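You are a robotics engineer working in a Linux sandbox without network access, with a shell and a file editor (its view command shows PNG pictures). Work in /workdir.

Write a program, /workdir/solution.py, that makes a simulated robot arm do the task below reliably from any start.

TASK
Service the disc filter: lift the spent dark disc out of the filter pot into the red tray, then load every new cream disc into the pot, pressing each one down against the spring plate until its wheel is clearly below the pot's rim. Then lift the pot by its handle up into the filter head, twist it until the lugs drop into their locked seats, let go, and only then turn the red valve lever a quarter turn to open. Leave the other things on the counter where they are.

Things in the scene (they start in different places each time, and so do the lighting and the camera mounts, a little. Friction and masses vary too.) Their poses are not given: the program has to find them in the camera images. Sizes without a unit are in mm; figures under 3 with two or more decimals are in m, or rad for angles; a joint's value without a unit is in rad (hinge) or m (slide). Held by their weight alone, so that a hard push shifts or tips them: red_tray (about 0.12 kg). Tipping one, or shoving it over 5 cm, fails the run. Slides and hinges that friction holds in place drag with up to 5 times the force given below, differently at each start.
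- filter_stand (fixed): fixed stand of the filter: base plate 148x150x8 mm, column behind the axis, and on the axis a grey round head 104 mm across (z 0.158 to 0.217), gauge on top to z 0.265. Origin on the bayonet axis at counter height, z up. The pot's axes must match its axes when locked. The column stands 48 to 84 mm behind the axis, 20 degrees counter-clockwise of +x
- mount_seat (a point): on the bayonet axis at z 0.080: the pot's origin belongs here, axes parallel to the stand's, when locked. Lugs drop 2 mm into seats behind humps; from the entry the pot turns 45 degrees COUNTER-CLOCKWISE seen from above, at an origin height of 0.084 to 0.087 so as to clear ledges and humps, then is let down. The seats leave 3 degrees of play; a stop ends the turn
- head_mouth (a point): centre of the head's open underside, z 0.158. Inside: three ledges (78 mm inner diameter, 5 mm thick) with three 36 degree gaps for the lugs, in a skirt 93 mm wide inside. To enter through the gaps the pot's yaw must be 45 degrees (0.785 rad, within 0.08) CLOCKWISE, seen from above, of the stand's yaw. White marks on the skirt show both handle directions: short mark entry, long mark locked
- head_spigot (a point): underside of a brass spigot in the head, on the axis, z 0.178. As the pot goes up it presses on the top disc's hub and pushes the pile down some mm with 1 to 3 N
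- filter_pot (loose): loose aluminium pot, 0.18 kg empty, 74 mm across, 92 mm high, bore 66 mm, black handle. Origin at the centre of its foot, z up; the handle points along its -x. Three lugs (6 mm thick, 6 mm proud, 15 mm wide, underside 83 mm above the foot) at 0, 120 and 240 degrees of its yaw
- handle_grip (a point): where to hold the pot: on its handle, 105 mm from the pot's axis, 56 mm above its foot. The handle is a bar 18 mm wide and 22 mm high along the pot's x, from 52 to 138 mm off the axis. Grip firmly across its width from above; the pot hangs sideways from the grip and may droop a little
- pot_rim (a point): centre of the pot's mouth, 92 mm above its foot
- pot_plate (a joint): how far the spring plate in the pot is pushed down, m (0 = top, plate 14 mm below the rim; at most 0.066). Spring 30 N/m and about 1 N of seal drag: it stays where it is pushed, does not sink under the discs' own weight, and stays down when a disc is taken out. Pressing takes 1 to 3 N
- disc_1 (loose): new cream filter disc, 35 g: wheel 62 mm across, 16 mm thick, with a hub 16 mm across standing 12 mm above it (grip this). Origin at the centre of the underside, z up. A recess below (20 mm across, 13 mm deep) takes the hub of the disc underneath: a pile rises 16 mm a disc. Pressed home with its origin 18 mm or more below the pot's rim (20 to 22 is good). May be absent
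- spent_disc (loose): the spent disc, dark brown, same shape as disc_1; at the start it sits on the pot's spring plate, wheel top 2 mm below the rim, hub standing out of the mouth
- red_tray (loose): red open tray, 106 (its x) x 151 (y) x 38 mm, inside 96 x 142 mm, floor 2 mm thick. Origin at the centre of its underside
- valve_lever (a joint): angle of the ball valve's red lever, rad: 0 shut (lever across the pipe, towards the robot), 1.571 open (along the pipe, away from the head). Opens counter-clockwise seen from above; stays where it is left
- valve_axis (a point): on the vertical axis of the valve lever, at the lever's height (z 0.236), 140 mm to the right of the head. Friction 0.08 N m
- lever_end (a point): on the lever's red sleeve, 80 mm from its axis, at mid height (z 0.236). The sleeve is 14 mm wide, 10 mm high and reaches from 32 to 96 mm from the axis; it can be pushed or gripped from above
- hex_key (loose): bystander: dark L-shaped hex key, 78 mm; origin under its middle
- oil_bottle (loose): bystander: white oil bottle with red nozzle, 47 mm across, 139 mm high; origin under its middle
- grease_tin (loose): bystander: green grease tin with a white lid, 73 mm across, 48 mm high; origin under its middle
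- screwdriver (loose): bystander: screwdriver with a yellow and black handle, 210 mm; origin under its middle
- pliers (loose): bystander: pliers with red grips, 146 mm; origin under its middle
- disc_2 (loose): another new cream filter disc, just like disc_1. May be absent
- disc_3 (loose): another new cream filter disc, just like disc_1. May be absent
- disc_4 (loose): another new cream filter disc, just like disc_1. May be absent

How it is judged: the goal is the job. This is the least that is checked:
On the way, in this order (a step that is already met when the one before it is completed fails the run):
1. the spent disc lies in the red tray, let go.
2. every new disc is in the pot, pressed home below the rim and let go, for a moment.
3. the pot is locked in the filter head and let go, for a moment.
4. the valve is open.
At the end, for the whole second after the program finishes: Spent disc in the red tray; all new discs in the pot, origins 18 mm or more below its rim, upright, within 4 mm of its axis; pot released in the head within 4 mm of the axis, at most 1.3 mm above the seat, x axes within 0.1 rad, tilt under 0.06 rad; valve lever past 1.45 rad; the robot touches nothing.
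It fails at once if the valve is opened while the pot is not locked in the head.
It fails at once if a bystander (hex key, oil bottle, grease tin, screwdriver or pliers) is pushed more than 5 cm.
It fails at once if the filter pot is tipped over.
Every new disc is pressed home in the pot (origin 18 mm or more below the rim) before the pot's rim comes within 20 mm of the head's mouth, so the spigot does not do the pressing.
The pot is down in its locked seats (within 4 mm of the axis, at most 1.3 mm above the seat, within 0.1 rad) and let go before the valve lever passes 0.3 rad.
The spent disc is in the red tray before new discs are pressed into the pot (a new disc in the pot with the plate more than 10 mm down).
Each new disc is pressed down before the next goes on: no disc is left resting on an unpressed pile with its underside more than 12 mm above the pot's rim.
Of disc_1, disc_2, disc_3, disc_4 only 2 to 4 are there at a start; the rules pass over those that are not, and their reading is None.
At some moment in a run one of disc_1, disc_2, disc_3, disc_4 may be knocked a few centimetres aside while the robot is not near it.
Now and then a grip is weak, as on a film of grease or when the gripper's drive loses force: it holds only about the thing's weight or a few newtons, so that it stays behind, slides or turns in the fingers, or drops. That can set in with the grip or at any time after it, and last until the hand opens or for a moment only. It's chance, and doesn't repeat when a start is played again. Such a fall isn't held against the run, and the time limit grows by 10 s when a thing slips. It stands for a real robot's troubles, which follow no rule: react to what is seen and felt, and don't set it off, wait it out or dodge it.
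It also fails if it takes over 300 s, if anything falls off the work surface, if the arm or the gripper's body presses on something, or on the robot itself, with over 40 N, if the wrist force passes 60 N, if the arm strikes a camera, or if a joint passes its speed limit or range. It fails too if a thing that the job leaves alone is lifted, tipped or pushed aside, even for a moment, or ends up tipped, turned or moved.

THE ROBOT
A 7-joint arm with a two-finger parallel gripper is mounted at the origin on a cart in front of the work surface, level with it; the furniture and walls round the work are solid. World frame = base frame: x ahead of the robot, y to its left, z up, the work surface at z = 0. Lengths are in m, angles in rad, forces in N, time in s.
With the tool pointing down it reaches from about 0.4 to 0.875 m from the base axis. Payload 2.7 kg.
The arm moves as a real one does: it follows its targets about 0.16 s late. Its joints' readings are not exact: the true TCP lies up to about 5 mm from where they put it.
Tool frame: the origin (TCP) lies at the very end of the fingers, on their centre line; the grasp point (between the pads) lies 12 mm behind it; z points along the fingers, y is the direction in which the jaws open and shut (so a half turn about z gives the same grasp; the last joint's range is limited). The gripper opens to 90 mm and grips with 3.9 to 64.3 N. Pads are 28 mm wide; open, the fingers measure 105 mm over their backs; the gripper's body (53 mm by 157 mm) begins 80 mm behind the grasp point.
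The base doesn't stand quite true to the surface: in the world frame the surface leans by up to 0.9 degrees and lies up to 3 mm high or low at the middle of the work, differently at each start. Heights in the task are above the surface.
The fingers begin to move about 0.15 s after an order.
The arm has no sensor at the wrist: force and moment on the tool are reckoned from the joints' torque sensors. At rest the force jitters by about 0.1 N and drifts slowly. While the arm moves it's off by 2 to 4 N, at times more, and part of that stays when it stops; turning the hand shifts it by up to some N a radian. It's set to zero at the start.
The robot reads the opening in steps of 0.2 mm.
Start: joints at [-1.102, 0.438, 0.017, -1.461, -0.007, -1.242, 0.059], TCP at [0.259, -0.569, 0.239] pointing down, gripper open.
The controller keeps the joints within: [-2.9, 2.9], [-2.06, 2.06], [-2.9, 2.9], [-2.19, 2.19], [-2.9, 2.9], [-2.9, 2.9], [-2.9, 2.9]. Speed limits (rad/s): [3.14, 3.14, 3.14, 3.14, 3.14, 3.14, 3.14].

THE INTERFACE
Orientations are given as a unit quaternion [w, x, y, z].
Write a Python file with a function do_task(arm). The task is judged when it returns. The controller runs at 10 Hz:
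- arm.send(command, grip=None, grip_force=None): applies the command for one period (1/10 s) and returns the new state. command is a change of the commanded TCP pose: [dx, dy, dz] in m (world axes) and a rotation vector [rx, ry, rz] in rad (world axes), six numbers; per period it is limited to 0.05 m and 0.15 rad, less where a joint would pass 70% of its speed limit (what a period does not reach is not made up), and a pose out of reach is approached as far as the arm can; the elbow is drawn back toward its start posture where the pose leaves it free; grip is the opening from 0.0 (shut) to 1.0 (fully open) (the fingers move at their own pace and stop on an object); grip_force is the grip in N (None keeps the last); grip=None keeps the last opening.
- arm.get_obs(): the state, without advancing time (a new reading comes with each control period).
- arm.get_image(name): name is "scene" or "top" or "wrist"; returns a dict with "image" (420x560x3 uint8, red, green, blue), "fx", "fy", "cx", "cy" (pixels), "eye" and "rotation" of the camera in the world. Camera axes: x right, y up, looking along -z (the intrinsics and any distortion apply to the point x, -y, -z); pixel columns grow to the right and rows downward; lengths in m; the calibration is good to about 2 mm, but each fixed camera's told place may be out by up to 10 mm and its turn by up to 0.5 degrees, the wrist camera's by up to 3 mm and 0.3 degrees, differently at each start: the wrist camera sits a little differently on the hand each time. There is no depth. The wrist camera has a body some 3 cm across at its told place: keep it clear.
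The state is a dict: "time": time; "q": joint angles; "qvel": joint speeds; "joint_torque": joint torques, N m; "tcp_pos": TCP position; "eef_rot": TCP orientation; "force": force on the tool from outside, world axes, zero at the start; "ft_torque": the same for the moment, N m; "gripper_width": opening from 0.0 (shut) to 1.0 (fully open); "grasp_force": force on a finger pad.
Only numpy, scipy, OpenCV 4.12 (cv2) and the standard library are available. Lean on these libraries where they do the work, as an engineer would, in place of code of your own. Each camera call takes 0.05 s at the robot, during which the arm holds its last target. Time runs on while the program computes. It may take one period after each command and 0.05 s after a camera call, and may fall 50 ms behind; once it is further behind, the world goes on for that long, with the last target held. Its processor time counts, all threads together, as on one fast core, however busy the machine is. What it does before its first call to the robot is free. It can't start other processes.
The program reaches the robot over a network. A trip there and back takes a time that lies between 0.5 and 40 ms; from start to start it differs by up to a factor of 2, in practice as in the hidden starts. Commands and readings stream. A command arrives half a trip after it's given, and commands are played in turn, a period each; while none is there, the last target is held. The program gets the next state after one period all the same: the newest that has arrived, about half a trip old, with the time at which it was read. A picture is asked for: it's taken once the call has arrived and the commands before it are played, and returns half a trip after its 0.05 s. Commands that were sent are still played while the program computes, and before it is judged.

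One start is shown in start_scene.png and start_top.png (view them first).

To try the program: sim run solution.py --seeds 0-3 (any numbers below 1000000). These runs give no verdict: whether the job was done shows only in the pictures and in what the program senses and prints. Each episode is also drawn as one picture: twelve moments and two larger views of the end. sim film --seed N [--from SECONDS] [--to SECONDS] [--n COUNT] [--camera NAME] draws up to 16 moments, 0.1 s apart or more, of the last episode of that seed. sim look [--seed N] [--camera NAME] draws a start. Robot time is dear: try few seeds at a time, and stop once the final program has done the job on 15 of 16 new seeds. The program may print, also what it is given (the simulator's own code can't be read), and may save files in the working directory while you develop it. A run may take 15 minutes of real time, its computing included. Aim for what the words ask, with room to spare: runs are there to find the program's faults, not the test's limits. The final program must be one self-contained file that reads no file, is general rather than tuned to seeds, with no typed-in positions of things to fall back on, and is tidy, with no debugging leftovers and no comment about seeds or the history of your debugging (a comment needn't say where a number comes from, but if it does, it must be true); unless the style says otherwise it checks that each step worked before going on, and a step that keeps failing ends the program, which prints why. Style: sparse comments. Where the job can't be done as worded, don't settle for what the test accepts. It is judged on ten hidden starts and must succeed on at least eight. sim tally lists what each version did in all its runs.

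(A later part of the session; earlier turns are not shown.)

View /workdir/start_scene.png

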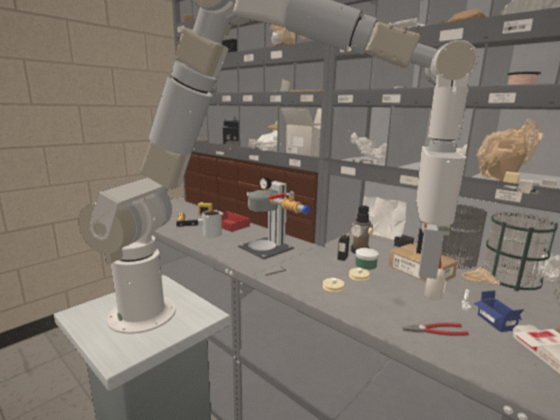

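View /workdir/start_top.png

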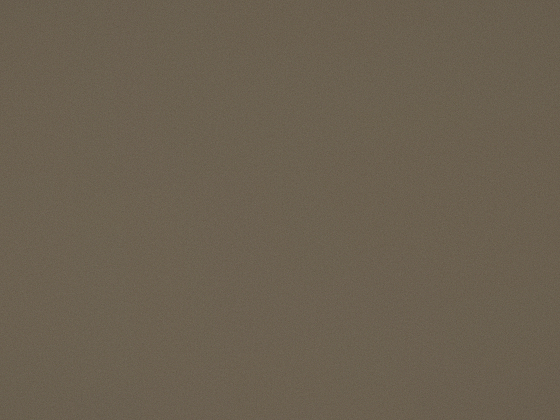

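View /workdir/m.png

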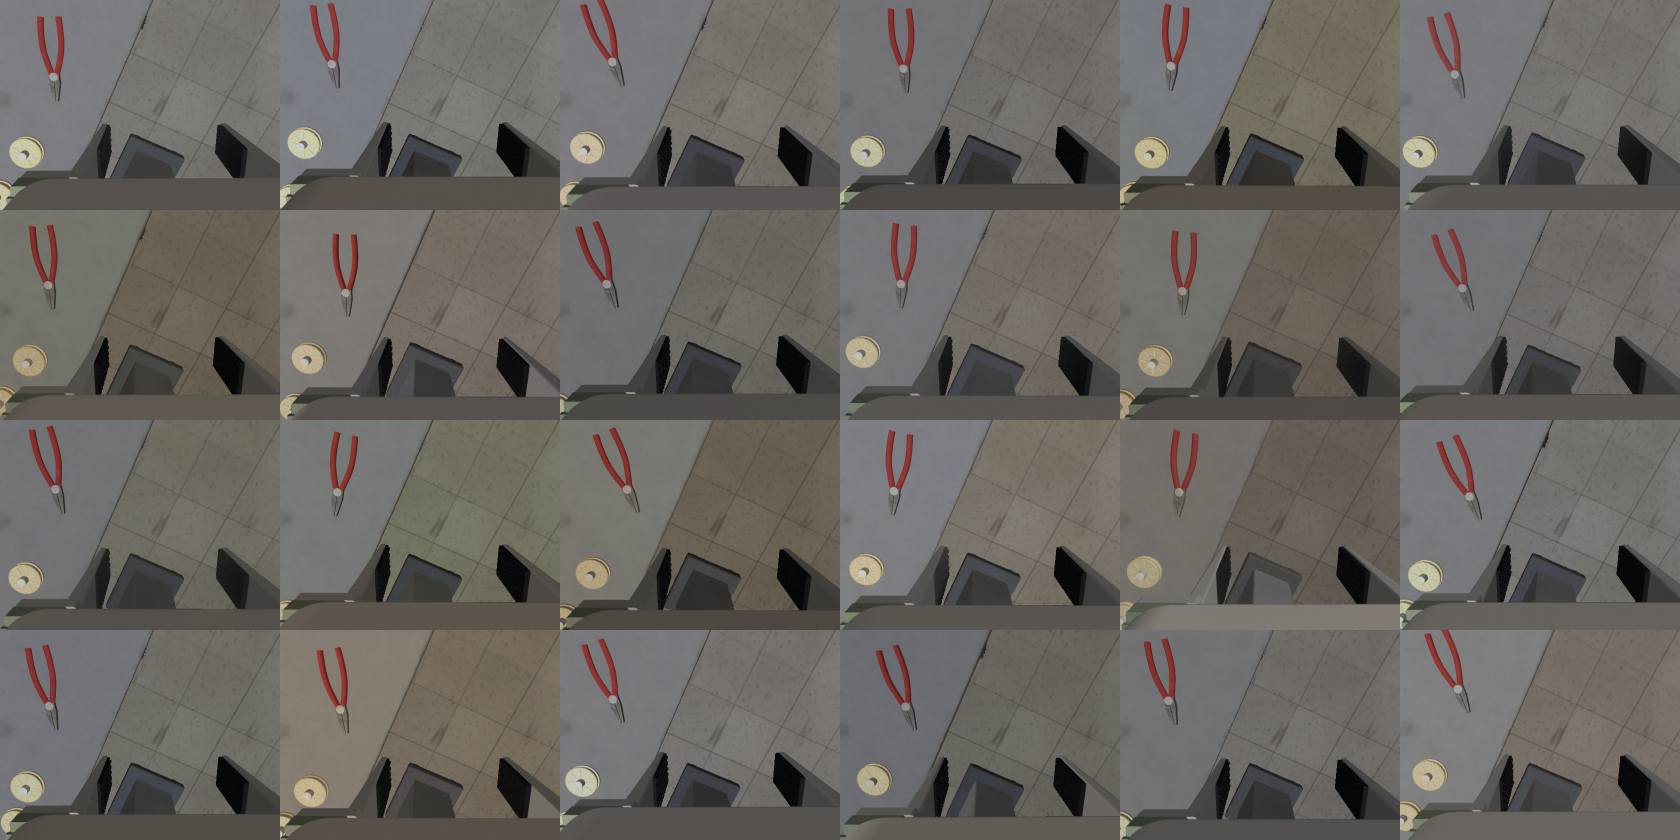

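```bash
cd /workdir; python3 - <<'E'
s=open('solution.py').read()
s=s.replace('''def best_fit(model, candidates, spread, name, least=0.55):
    """The best fit among (view, rough pose) pairs."""
    fits = [fit(model, [view], pose, spread, (12, 8, 5, 3)) for view, pose in candidates]
    best = max(fits, key=lambda f: f.quality, default=None)
    if best is None or best.quality < least:''','''def best_fit(model, views, candidates, name):
    fits = [fit(model, views, pose, STANDING, (12, 8, 5, 3)) for pose in candidates]
    best = max(fits, key=lambda f: f.quality, default=None)
    if best is None or best.quality < 0.4:''')
s=s.replace('''    """(view, pose) pairs for an object that has a bar along its x, either way round."""
    return [(view, bar @ upright((0, 0, 0), flip) @ frame(-np.array(bar_centre)))''','''    """Rough poses of an object that has a bar along its x, either way round."""
    return [bar @ upright((0, 0, 0), flip) @ frame(-np.array(bar_centre))''')
s=s.replace('best_fit(stand_model, lever_candidates(views, VALVE[2]), STANDING, "stand")','best_fit(stand_model, views, lever_candidates(views, VALVE[2]), "stand")')
s=s.replace('best_fit(pot_model, handle_candidates(views, 0), STANDING, "pot")','best_fit(pot_model, views, handle_candidates(views, 0), "pot")')
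s=s.replace('for _, pose in handle_c','for pose in handle_c').replace('for _, pose in lever_c','for pose in lever_c')
open('solution.py','w').write(s)
s=open('dev/off.py').read()
s=s.replace("lever_candidates(sv,.236);st=best_fit(stand_model,c,STANDING,'s')","lever_candidates(sv+[vs[18]],.236);st=best_fit(stand_model,sv,c,'s')").replace("handle_candidates(sv,0);pot=best_fit(pot_model,c,STANDING,'p')","handle_candidates(sv+[vs[29]],0);pot=best_fit(pot_model,sv,c,'p')")
open('dev/off.py','w').write(s)
E
rm m.png; OMP_NUM_THREADS=1 OPENBLAS_NUM_THREADS=1 python3 dev/off.py
```

View /workdir/m.png

```text
2 [524.54  77.84   6.04   6.07  -3.63   0.05] 0.08794569969177246
2 [443.51 351.56   7.28  10.88  -2.85  -1.05] 0.16548728942871094
[[], [], [array([580.41, 332.73,  38.  ,   0.  ,   0.  ,   1.49])], [array([582.8 , 332.34,  38.  ,   0.  ,   0.  ,   1.49])], [array([582.74, 333.62,  38.  ,   0.  ,   0.  ,   1.49])]]
[[array([ 620.29, -514.  ,  112.  ,    0.  ,    0.  ,    2.03])], [], [array([ 469.04, -138.92,  112.  ,    0.  ,    0.  ,    0.  ])], [], []]
[array([ 0.4214, -0.3469,  0.0037]), array([ 0.5429, -0.3814,  0.0037]), array([ 0.5444, -0.2644,  0.0037]), array([ 0.4156, -0.2471,  0.005 ])] 0.41289591789245605
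[527.96  78.22   4.19   9.08  -4.02   0.05] 0.9720558882235529 [446.68 352.22   6.12   9.57   0.42  -1.05] 0.9702127659574468 [-0.4234 -1.6104  0.4444  0.2988  2.11    2.4093  1.1814 -2.1881 -0.3254  2.1965  4.3475] 0.7971656322479248
[ 418.78 -247.47    1.62    8.1     1.07   -0.03] 0.9120957851409912
(np.float64(0.0035360335676486885), np.float64(0.019451553861583523))
[  2.7    0.11 -17.01   0.79   6.35   0.  ] [-2.81 -0.09 16.99 -0.79 -6.35  0.  ] 1.0
```

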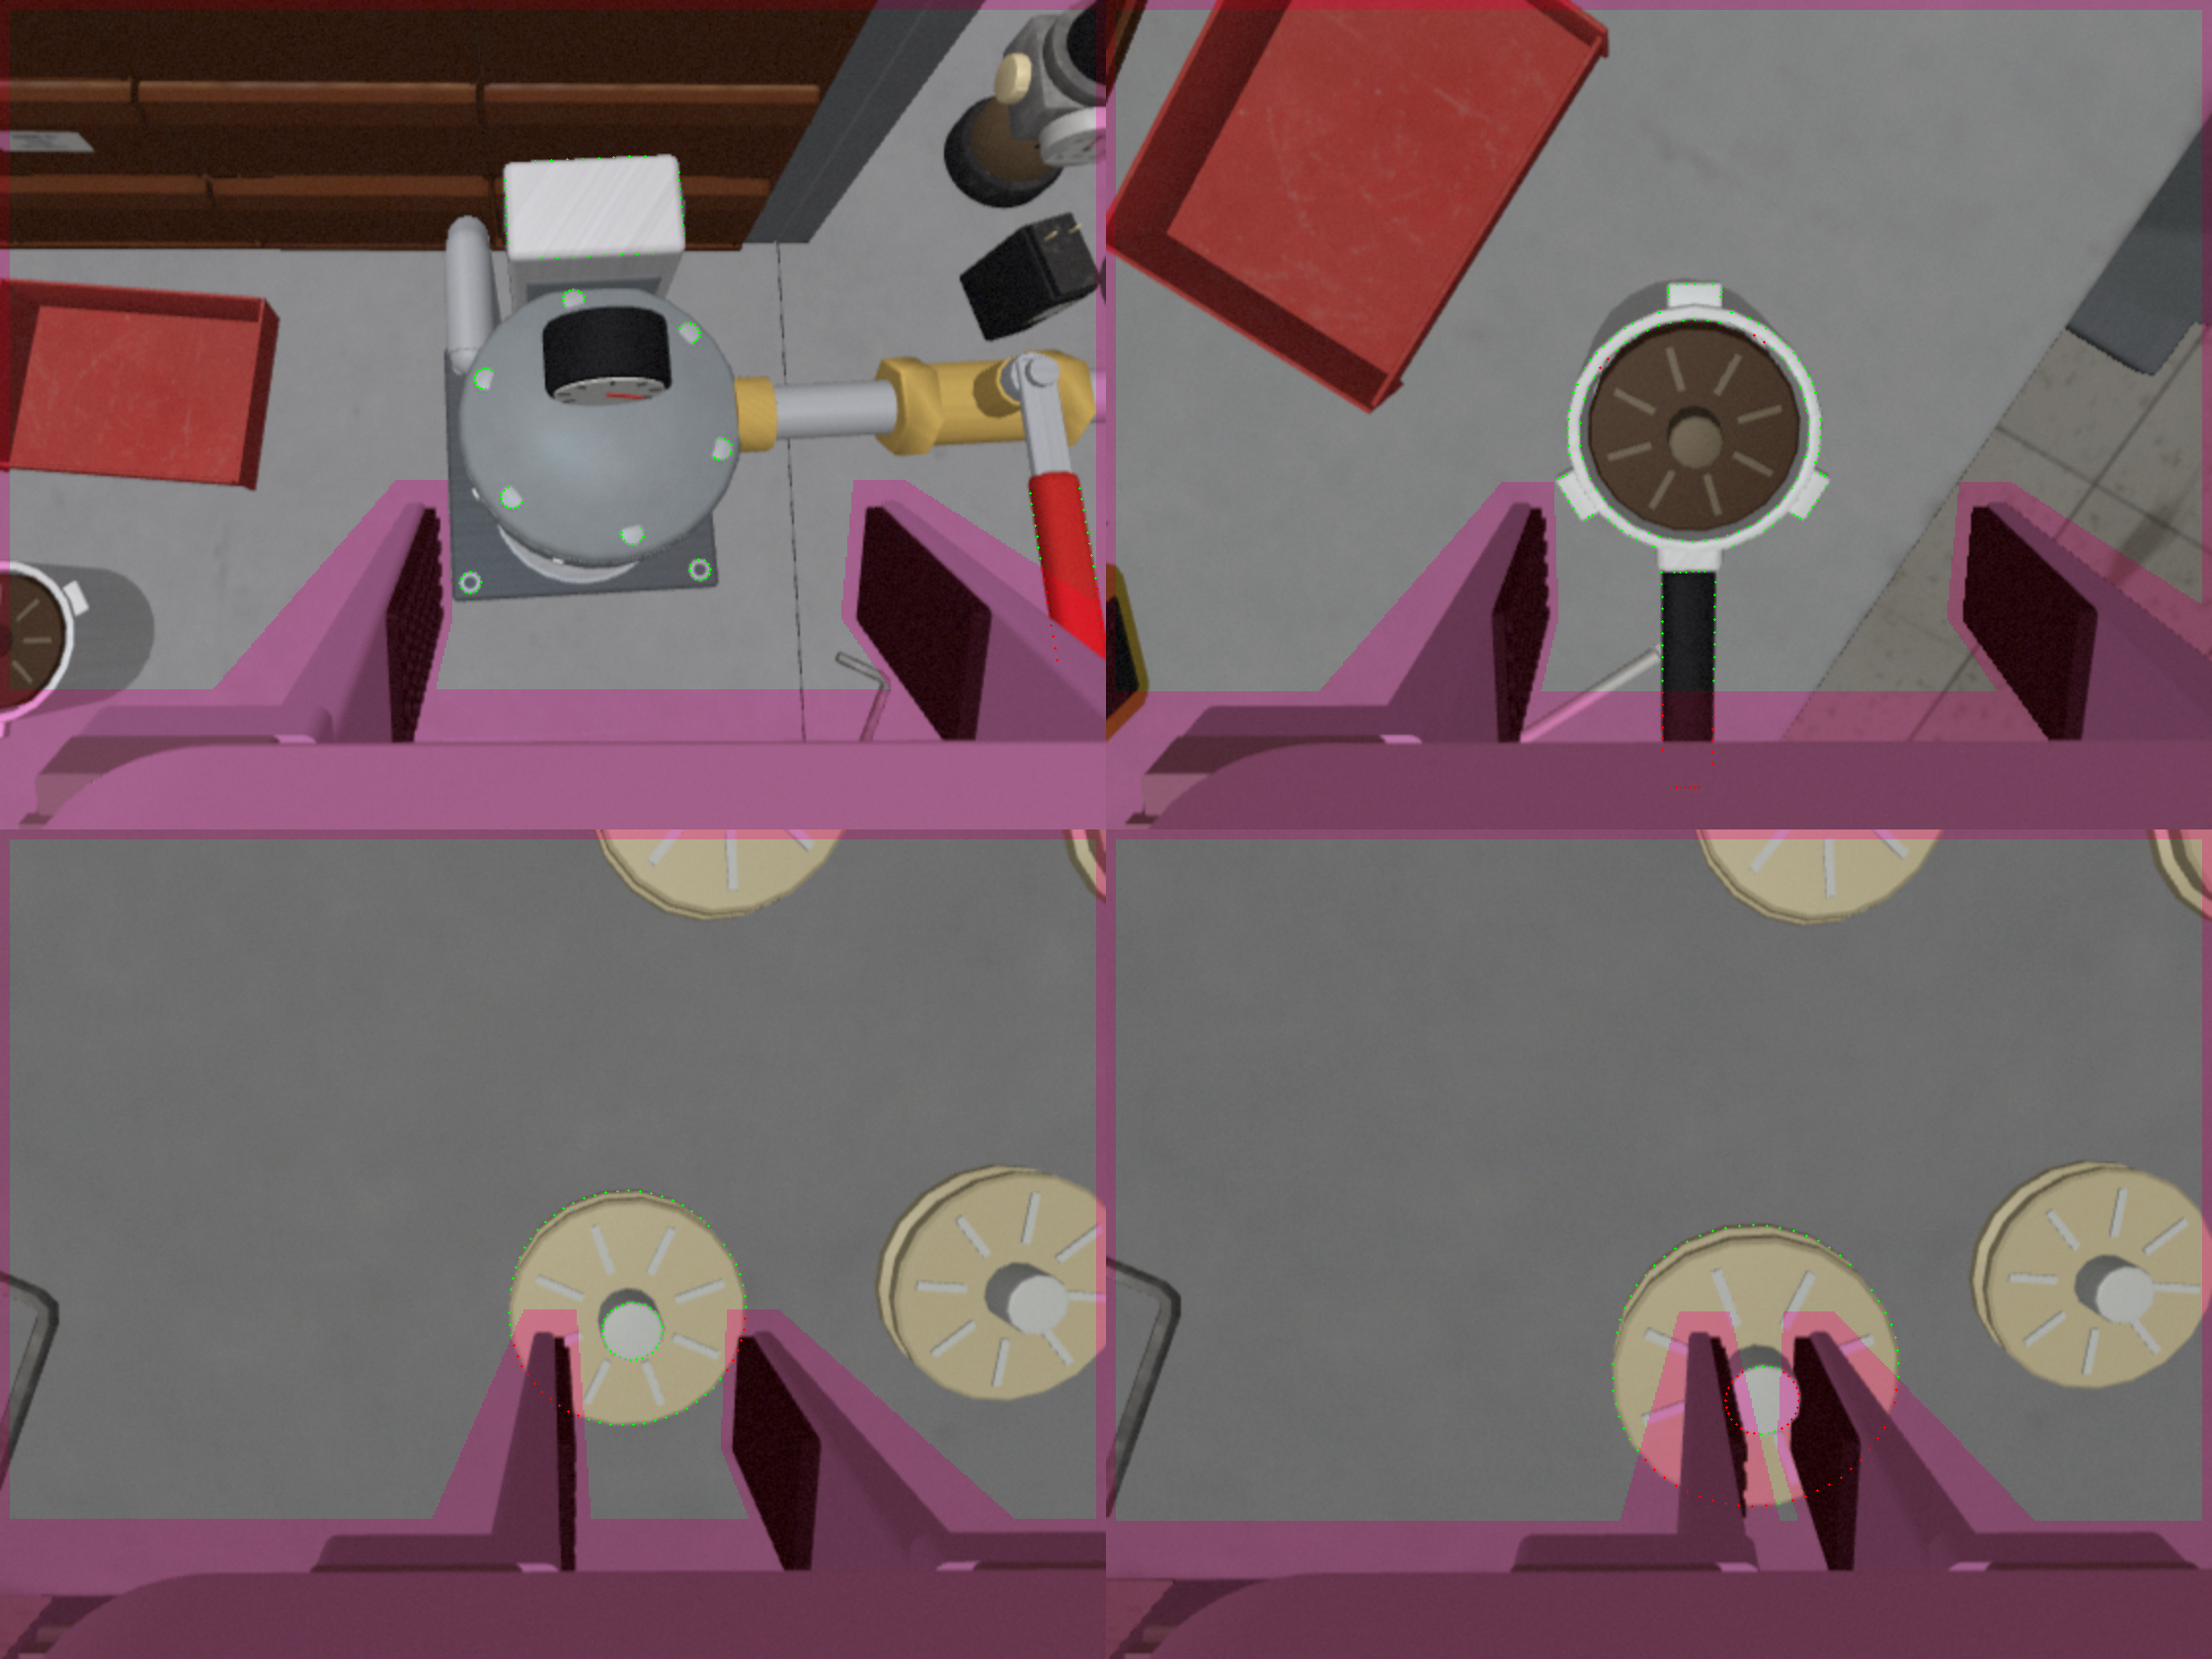

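```bash
cd /workdir; python3 - <<'E'
s=open('solution.py').read()
s=s.replace('''for x in (-0.015, 0.015)
                  for dy, z in ((-0.001, 0.001), (0.008, 0.001), (-0.001, -0.1), (0.02, -0.1))]''','''for x in (-0.012, 0.012)
                  for dy, z in ((0, 0), (0.0065, 0), (0, -0.1), (0.017, -0.1))]''')
s=s.replace("(x, y, -0.099)","(x, y, -0.1)")
open('solution.py','w').write(s)
E
cat > dev/rec.py <<'E'

import pickle as _pk, traceback as _tb, time as _tm
_do=do_task
_L=dict(steps=[],ims=[],fits=[],feels=[])
_ft=fit_together
def fit_together(g,r,calibrate=False):
    out=_ft(g,r,calibrate)
    for a,b in zip(g,out[0]): _L['fits'].append((len(_L['ims']),a.model.__name__,[v.idx for v in a.views],a.pose,b.pose,b.quality))
    if calibrate: _L['cal']=out[1]
    return out
_vi=View.__init__
def _init(s,shot,obs,c):
    _vi(s,shot,obs,c); s.idx=len(_L['ims']); _L['ims'].append((shot,obs))
View.__init__=_init
_st=Robot.step
def _step(s,t,**k):
    try:_st(s,t,**k)
    finally:_L['steps'].append((t,s.pose,s.obs,s.trim.copy()))
Robot.step=_step
_fe=Robot.feel
def _feel(s,*p,**k):
    a=len(_L['steps']);ok=None
    try:
        ok=_fe(s,*p,**k);return ok
    finally:_L['feels'].append((a,len(_L['steps']),ok,k))
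Robot.feel=_feel
_ji=Job.__init__
def _jinit(s,arm):
    _L['job']=s;_ji(s,arm)
Job.__init__=_jinit
def do_task(arm):
    try:_do(arm)
    except Exception:print(_tb.format_exc())
    j=_L.pop('job');_L['state']={k:getattr(j,k) for k in('stand','pot','tray','bottles','new_discs')}
    key=int(arm.get_image('scene')['fx']*1000)%100000
    print('log',key)
    _pk.dump(_L,open(f'/workdir/dev/log_{key}.pkl','wb'))
E
cat > dev/go.sh <<'E'
cd /workdir; cat solution.py dev/rec.py $2 > dev/run.py; sim run dev/run.py --seeds $1
E
time bash dev/go.sh 0
```

```text
seed 0: ran (43.47 s, 1.42 s of it while the program computed)
  peaks (forces smoothed over 0.04 s; joint_speed as a share of its limit): {'wrist_N': 1.18, 'joint_speed': 0.7}
  printed:
     10.0 s  find the things: done
     24.2 s  calibrate: done
     28.5 s  take out the spent disc: there is no room for the hand
     32.5 s  take out the spent disc: there is no room for the hand
     36.6 s  take out the spent disc: there is no room for the hand
     40.6 s  take out the spent disc: there is no room for the hand
    Stopped, could not take out the spent disc: there is no room for the hand
    log 48932
seed 0 drawn, picture: /workdir/pics/film_4_0.png
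1 run

real	0m47.309s
user	0m0.030s
sys	0m0.007s
```

```bash
cd /workdir; cat > dev/an.py <<'E'
import sys;sys.path[:0]=['.','dev']
from off import *
def load(k): return pickle.load(open(f'dev/log_{k}.pkl','rb'))
def views(L):
    return [View(s,o,L.get('cal',np.zeros(11))) for s,o in L['ims']]
def steps(L,a,b):
    for t,p,o,tr in L['steps'][a:b]:
        print(f"{o['time']:.1f}",(t[:3,3]*1e3).round(1),(difference(p,t)*1e3).round(1),o['force'].round(1),o['ft_torque'].round(2),round(o['gripper_width']*90,1),round(o['grasp_force']),(tr[:3]*1e3).round(1))
E
python3 - <<'E'
import sys;sys.path[:0]=['/workdir/dev','/workdir']
from an import *
L=load(48932)
for t,p,o,tr in L['steps']:
    if abs(o['qvel']).max()>1.5: print(round(o['time'],1),o['q'].round(2),o['qvel'].round(2),(difference(p,t)*1e3).round())
print(L['cal']*1e3,L['state'])
mont([s['image'][:,:,::-1] for s,o in L['ims'][1:13]])
E
```

View /workdir/m.png

```text
11.5 [ 0.61  0.08  0.15 -1.69 -0.15 -1.14  0.59] [-0.35 -0.33 -0.37 -0.39  0.45  0.37 -1.71] [ -10.   66.    5.  -10.   18. -169.]
11.6 [ 0.57  0.05  0.11 -1.73 -0.1  -1.11  0.4 ] [-0.45 -0.3  -0.42 -0.35  0.57  0.32 -2.02] [ -10.   71.    6.  -11.   20. -183.]
11.7 [ 0.53  0.03  0.06 -1.76 -0.04 -1.08  0.2 ] [-0.48 -0.21 -0.46 -0.24  0.62  0.2  -2.14] [ -10.   72.    6.  -13.   21. -194.]
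11.8 [ 0.48  0.01  0.01 -1.78  0.02 -1.07 -0.02] [-0.48 -0.1  -0.48 -0.12  0.65  0.07 -2.19] [ -10.   75.    7.  -14.   22. -205.]
11.9 [ 0.43  0.01 -0.03 -1.78  0.09 -1.06 -0.24] [-0.49  0.01 -0.49 -0.02  0.66  0.   -2.2 ] [ -10.   77.    7.  -14.   22. -214.]
12.0 [ 0.38  0.01 -0.08 -1.78  0.15 -1.07 -0.46] [-0.51  0.05 -0.49  0.    0.64 -0.19 -2.19] [  -9.   76.    8.  -12.   16. -214.]
12.1 [ 0.33  0.02 -0.13 -1.78  0.21 -1.09 -0.68] [-0.55  0.18 -0.44  0.15  0.59 -0.28 -2.1 ] [ -11.   69.    6.  -13.   17. -197.]
12.2 [ 0.27  0.04 -0.17 -1.76  0.27 -1.12 -0.87] [-0.54  0.23 -0.32  0.2   0.47 -0.31 -1.77] [  -8.   58.    5.  -11.   13. -166.]
13.8 [ 0.17 -0.03 -0.13 -1.86  0.24 -1.03 -0.7 ] [ 0.2  -0.33  0.2  -0.38 -0.47  0.44  1.59] [  8.   2.   2.  -4.  24. 150.]
13.9 [ 0.19 -0.06 -0.11 -1.89  0.19 -0.98 -0.54] [ 0.16 -0.31  0.27 -0.36 -0.55  0.39  1.72] [  8.   2.   2.  -3.  24. 152.]
14.0 [ 0.2  -0.09 -0.08 -1.93  0.13 -0.95 -0.36] [ 0.11 -0.28  0.34 -0.35 -0.61  0.32  1.8 ] [  7.   2.   2.  -2.  25. 150.]
14.1 [ 0.21 -0.12 -0.04 -1.96  0.07 -0.92 -0.18] [ 0.06 -0.24  0.39 -0.31 -0.63  0.23  1.8 ] [  7.   2.   2.  -0.  24. 138.]
14.2 [ 0.21 -0.14  0.   -1.99  0.   -0.9  -0.  ] [ 0.02 -0.19  0.41 -0.26 -0.6   0.14  1.69] [  5.   4.   2.   2.  22. 115.]
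[-0.4708 -1.4635  0.4277  0.7192  2.3461  3.3148  1.3157 -1.6702 -0.2425  2.1502  4.3585] {'stand': array([[ 0.9987, -0.0501, -0.0043,  0.5281],
       [ 0.0501,  0.9987, -0.0092,  0.0785],
       [ 0.0048,  0.0089,  0.9999,  0.0041],
       [ 0.    ,  0.    ,  0.    ,  1.    ]]), 'pot': array([[ 0.4959,  0.8684, -0.0006,  0.4466],
       [-0.8683,  0.4959, -0.0093,  0.3524],
       [-0.0078,  0.0051,  1.    ,  0.0062],
       [ 0.    ,  0.    ,  0.    ,  1.    ]]), 'tray': array([[ 0.0806, -0.9967,  0.    ,  0.5829],
       [ 0.9967,  0.0806,  0.    ,  0.3322],
       [ 0.    ,  0.    ,  1.    ,  0.    ],
       [ 0.    ,  0.    ,  0.    ,  1.    ]]), 'bottles': [array([ 0.6195, -0.5133])], 'new_discs': [array([ 0.4132, -0.2452,  0.0029]), array([ 0.5437, -0.2647,  0.0029]), array([ 0.4207, -0.3457,  0.0029]), array([ 0.5437, -0.3802,  0.0029])]}
```

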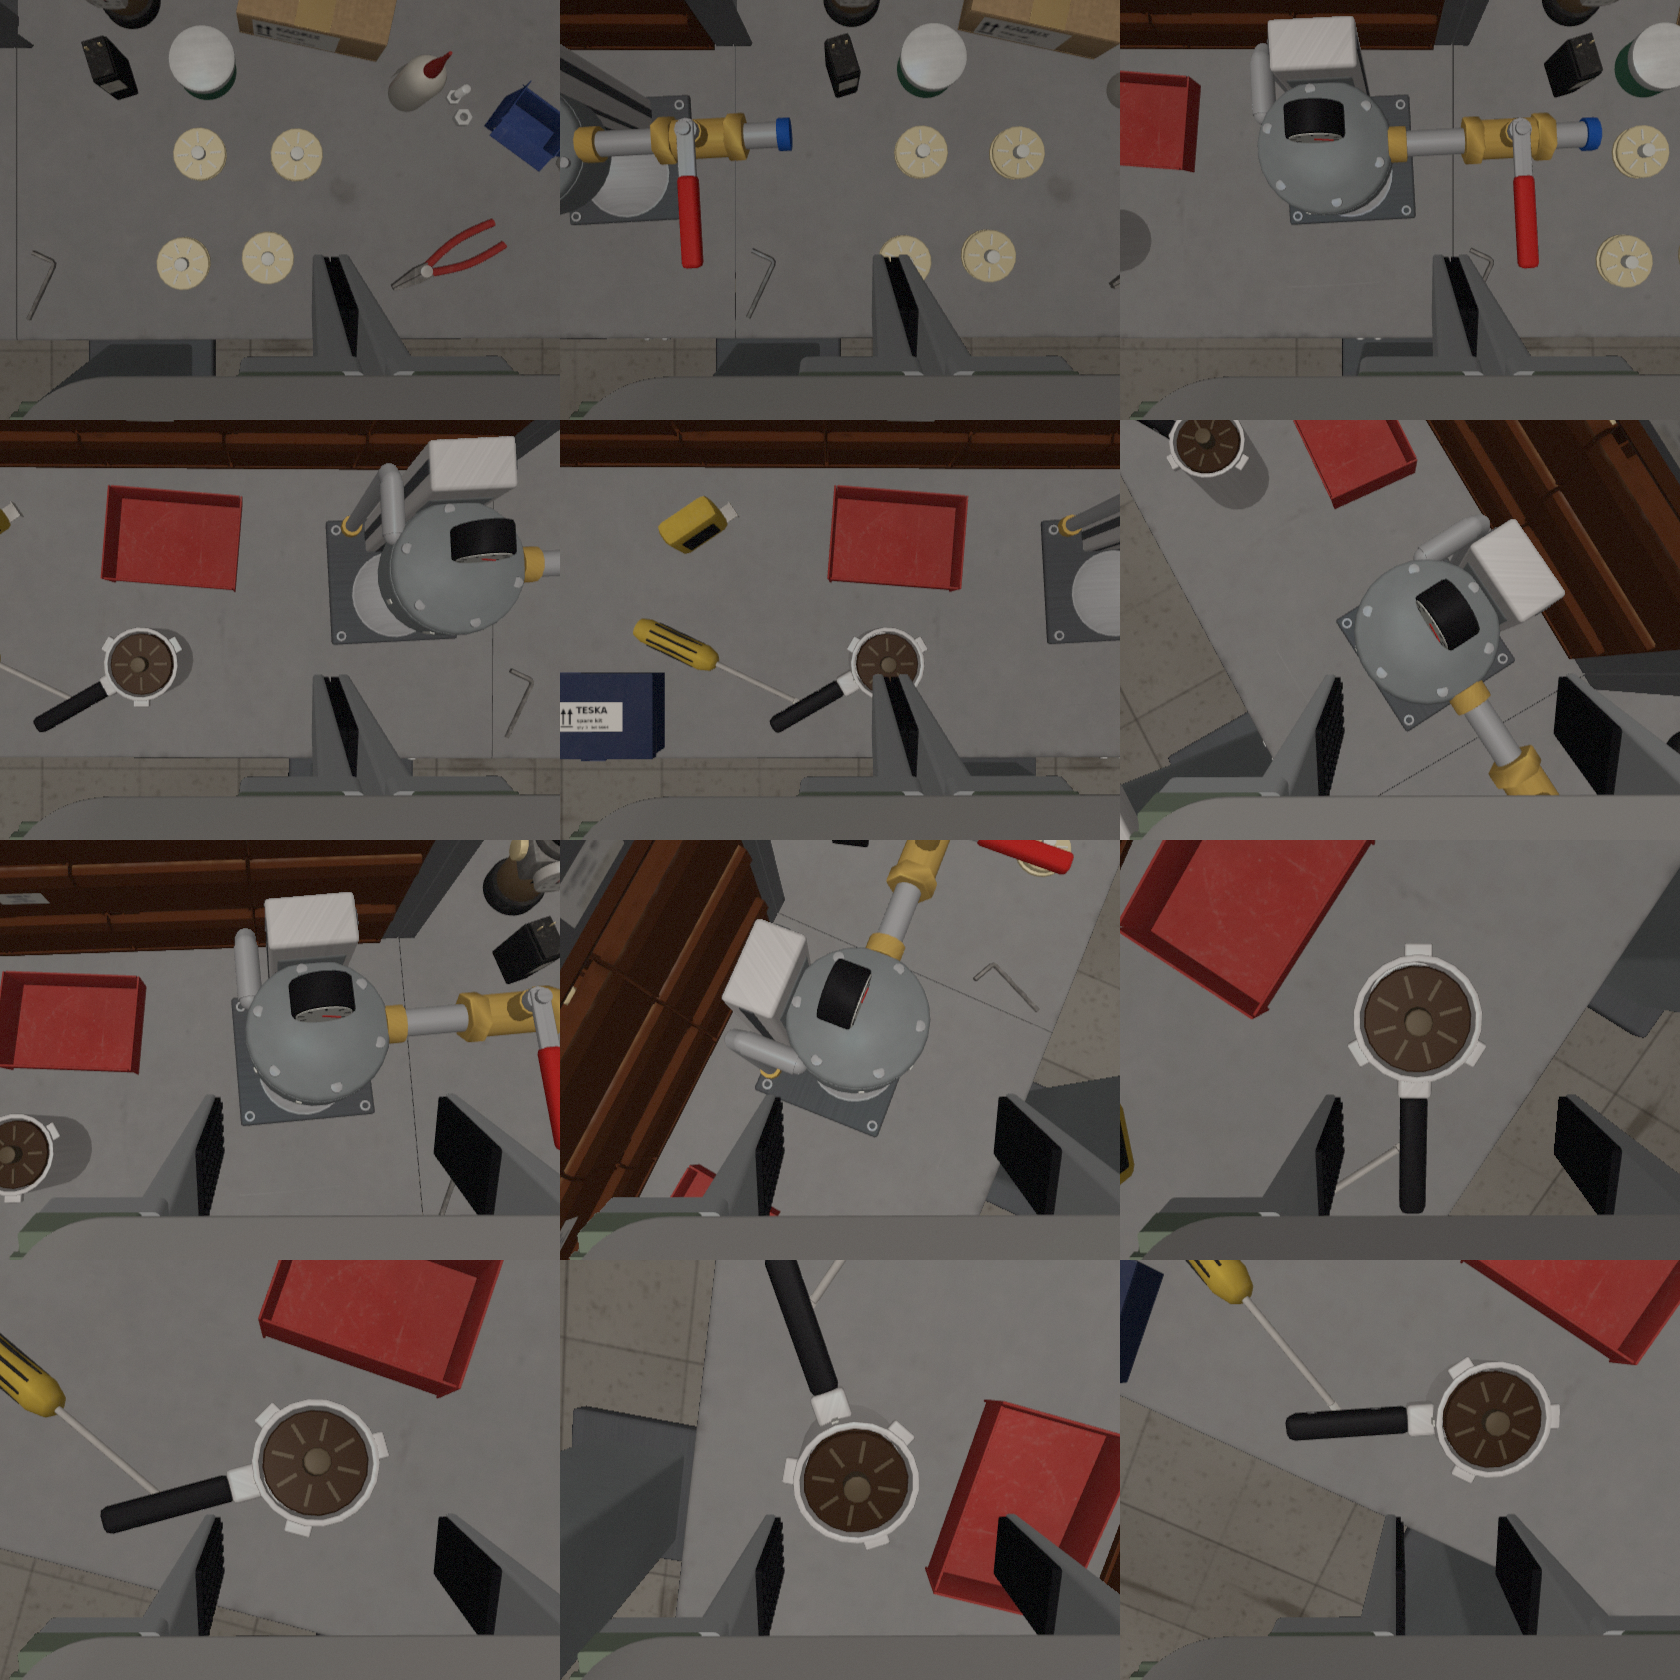

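```bash
cd /workdir; python3 - <<'E'
s=open('solution.py').read()
def rep(a,b):
    global s
    assert s.count(a)==1,a
    s=s.replace(a,b)
rep('''# Spheres (x, y, z, radius) in the tool frame that enclose the fingers, the gripper and the wrist.
HAND_SPHERES = ([(0, y, z, 0.017) for y in (-0.015, 0.015) for z in (-0.015, -0.045, -0.075)]
                + [(0, y, z, 0.034) for y in (-0.052, 0, 0.052) for z in (-0.12, -0.16, -0.2)]
''','''# Spheres (x, y, z, radius) in the tool frame that enclose the fingers, and the gripper and wrist.
FINGER_SPHERES = [(0, y, z, 0.017) for y in (-0.015, 0.015) for z in (-0.015, -0.045, -0.075)]
BODY_SPHERES = ([(0, y, z, 0.034) for y in (-0.052, 0, 0.052) for z in (-0.12, -0.16, -0.2)]
''')
rep("self.spheres = np.array(HAND_SPHERES + [(*self.mount[:3, 3], 0.02)])","self.body = BODY_SPHERES + [(*self.mount[:3, 3], 0.02)]")
rep("def clearance(self, poses):","def clearance(self, poses, fingers=True):")
rep("        solids = np.array(solids)\n","        solids, spheres = np.array(solids), np.array(self.body + FINGER_SPHERES * fingers)\n")
s=s.replace("self.spheres","spheres")
rep("min(self.clearance(poses), min(","min(self.clearance(poses, fingers=False), min(")
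rep('''    legs = np.maximum(norm(np.diff(places, axis=0), axis=1) / speed,
                      (turns[1:] * turns[:-1].inv()).magnitude() / turn_rate)
''','''    lengths, angles = norm(np.diff(places, axis=0), axis=1), (turns[1:] * turns[:-1].inv()).magnitude()
    # The last joint also has to undo the base's swing, which is at most 2.5 rad a metre.
    legs = np.max([lengths / speed, angles / turn_rate, (angles + 2.5 * lengths) / MAX_JOINT_RATE], axis=0)
''')
rep("SHOULDER = np","MAX_JOINT_RATE = 1.7\nSHOULDER = np")
rep("self.trim += 0.35 * np.clip(error, -0.003, 0.003)","self.trim += 0.35 * np.clip(error, -0.01, 0.01)")
open('solution.py','w').write(s)
E
time bash dev/go.sh 0
```

```text
seed 0: ran (181.97 s, 1.68 s of it while the program computed)
  peaks (forces smoothed over 0.04 s; joint_speed as a share of its limit): {'wrist_N': 14.45, 'joint_speed': 0.66}
  printed:
     10.0 s  find the things: done
     24.4 s  calibrate: done
     38.0 s  take out the spent disc: done
             disc 21.8 mm below the rim, 0.3 mm off the axis
     62.3 s  load disc 1 of 4: done
             disc 22.1 mm below the rim, 0.6 mm off the axis
     84.9 s  load disc 2 of 4: done
             disc 22.1 mm below the rim, 1.7 mm off the axis
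    110.0 s  load disc 3 of 4: done
             disc 22.4 mm below the rim, 1.1 mm off the axis
    132.7 s  load disc 4 of 4: done
             pot -0.6 mm above its seat, turned -0.004 rad from it
    164.3 s  lock the pot: done
             lever at 1.56 rad
    180.5 s  open the valve: done
    log 48932
seed 0 drawn, picture: /workdir/pics/film_5_0.png
1 run

real	3m9.440s
user	0m0.028s
sys	0m0.007s
```

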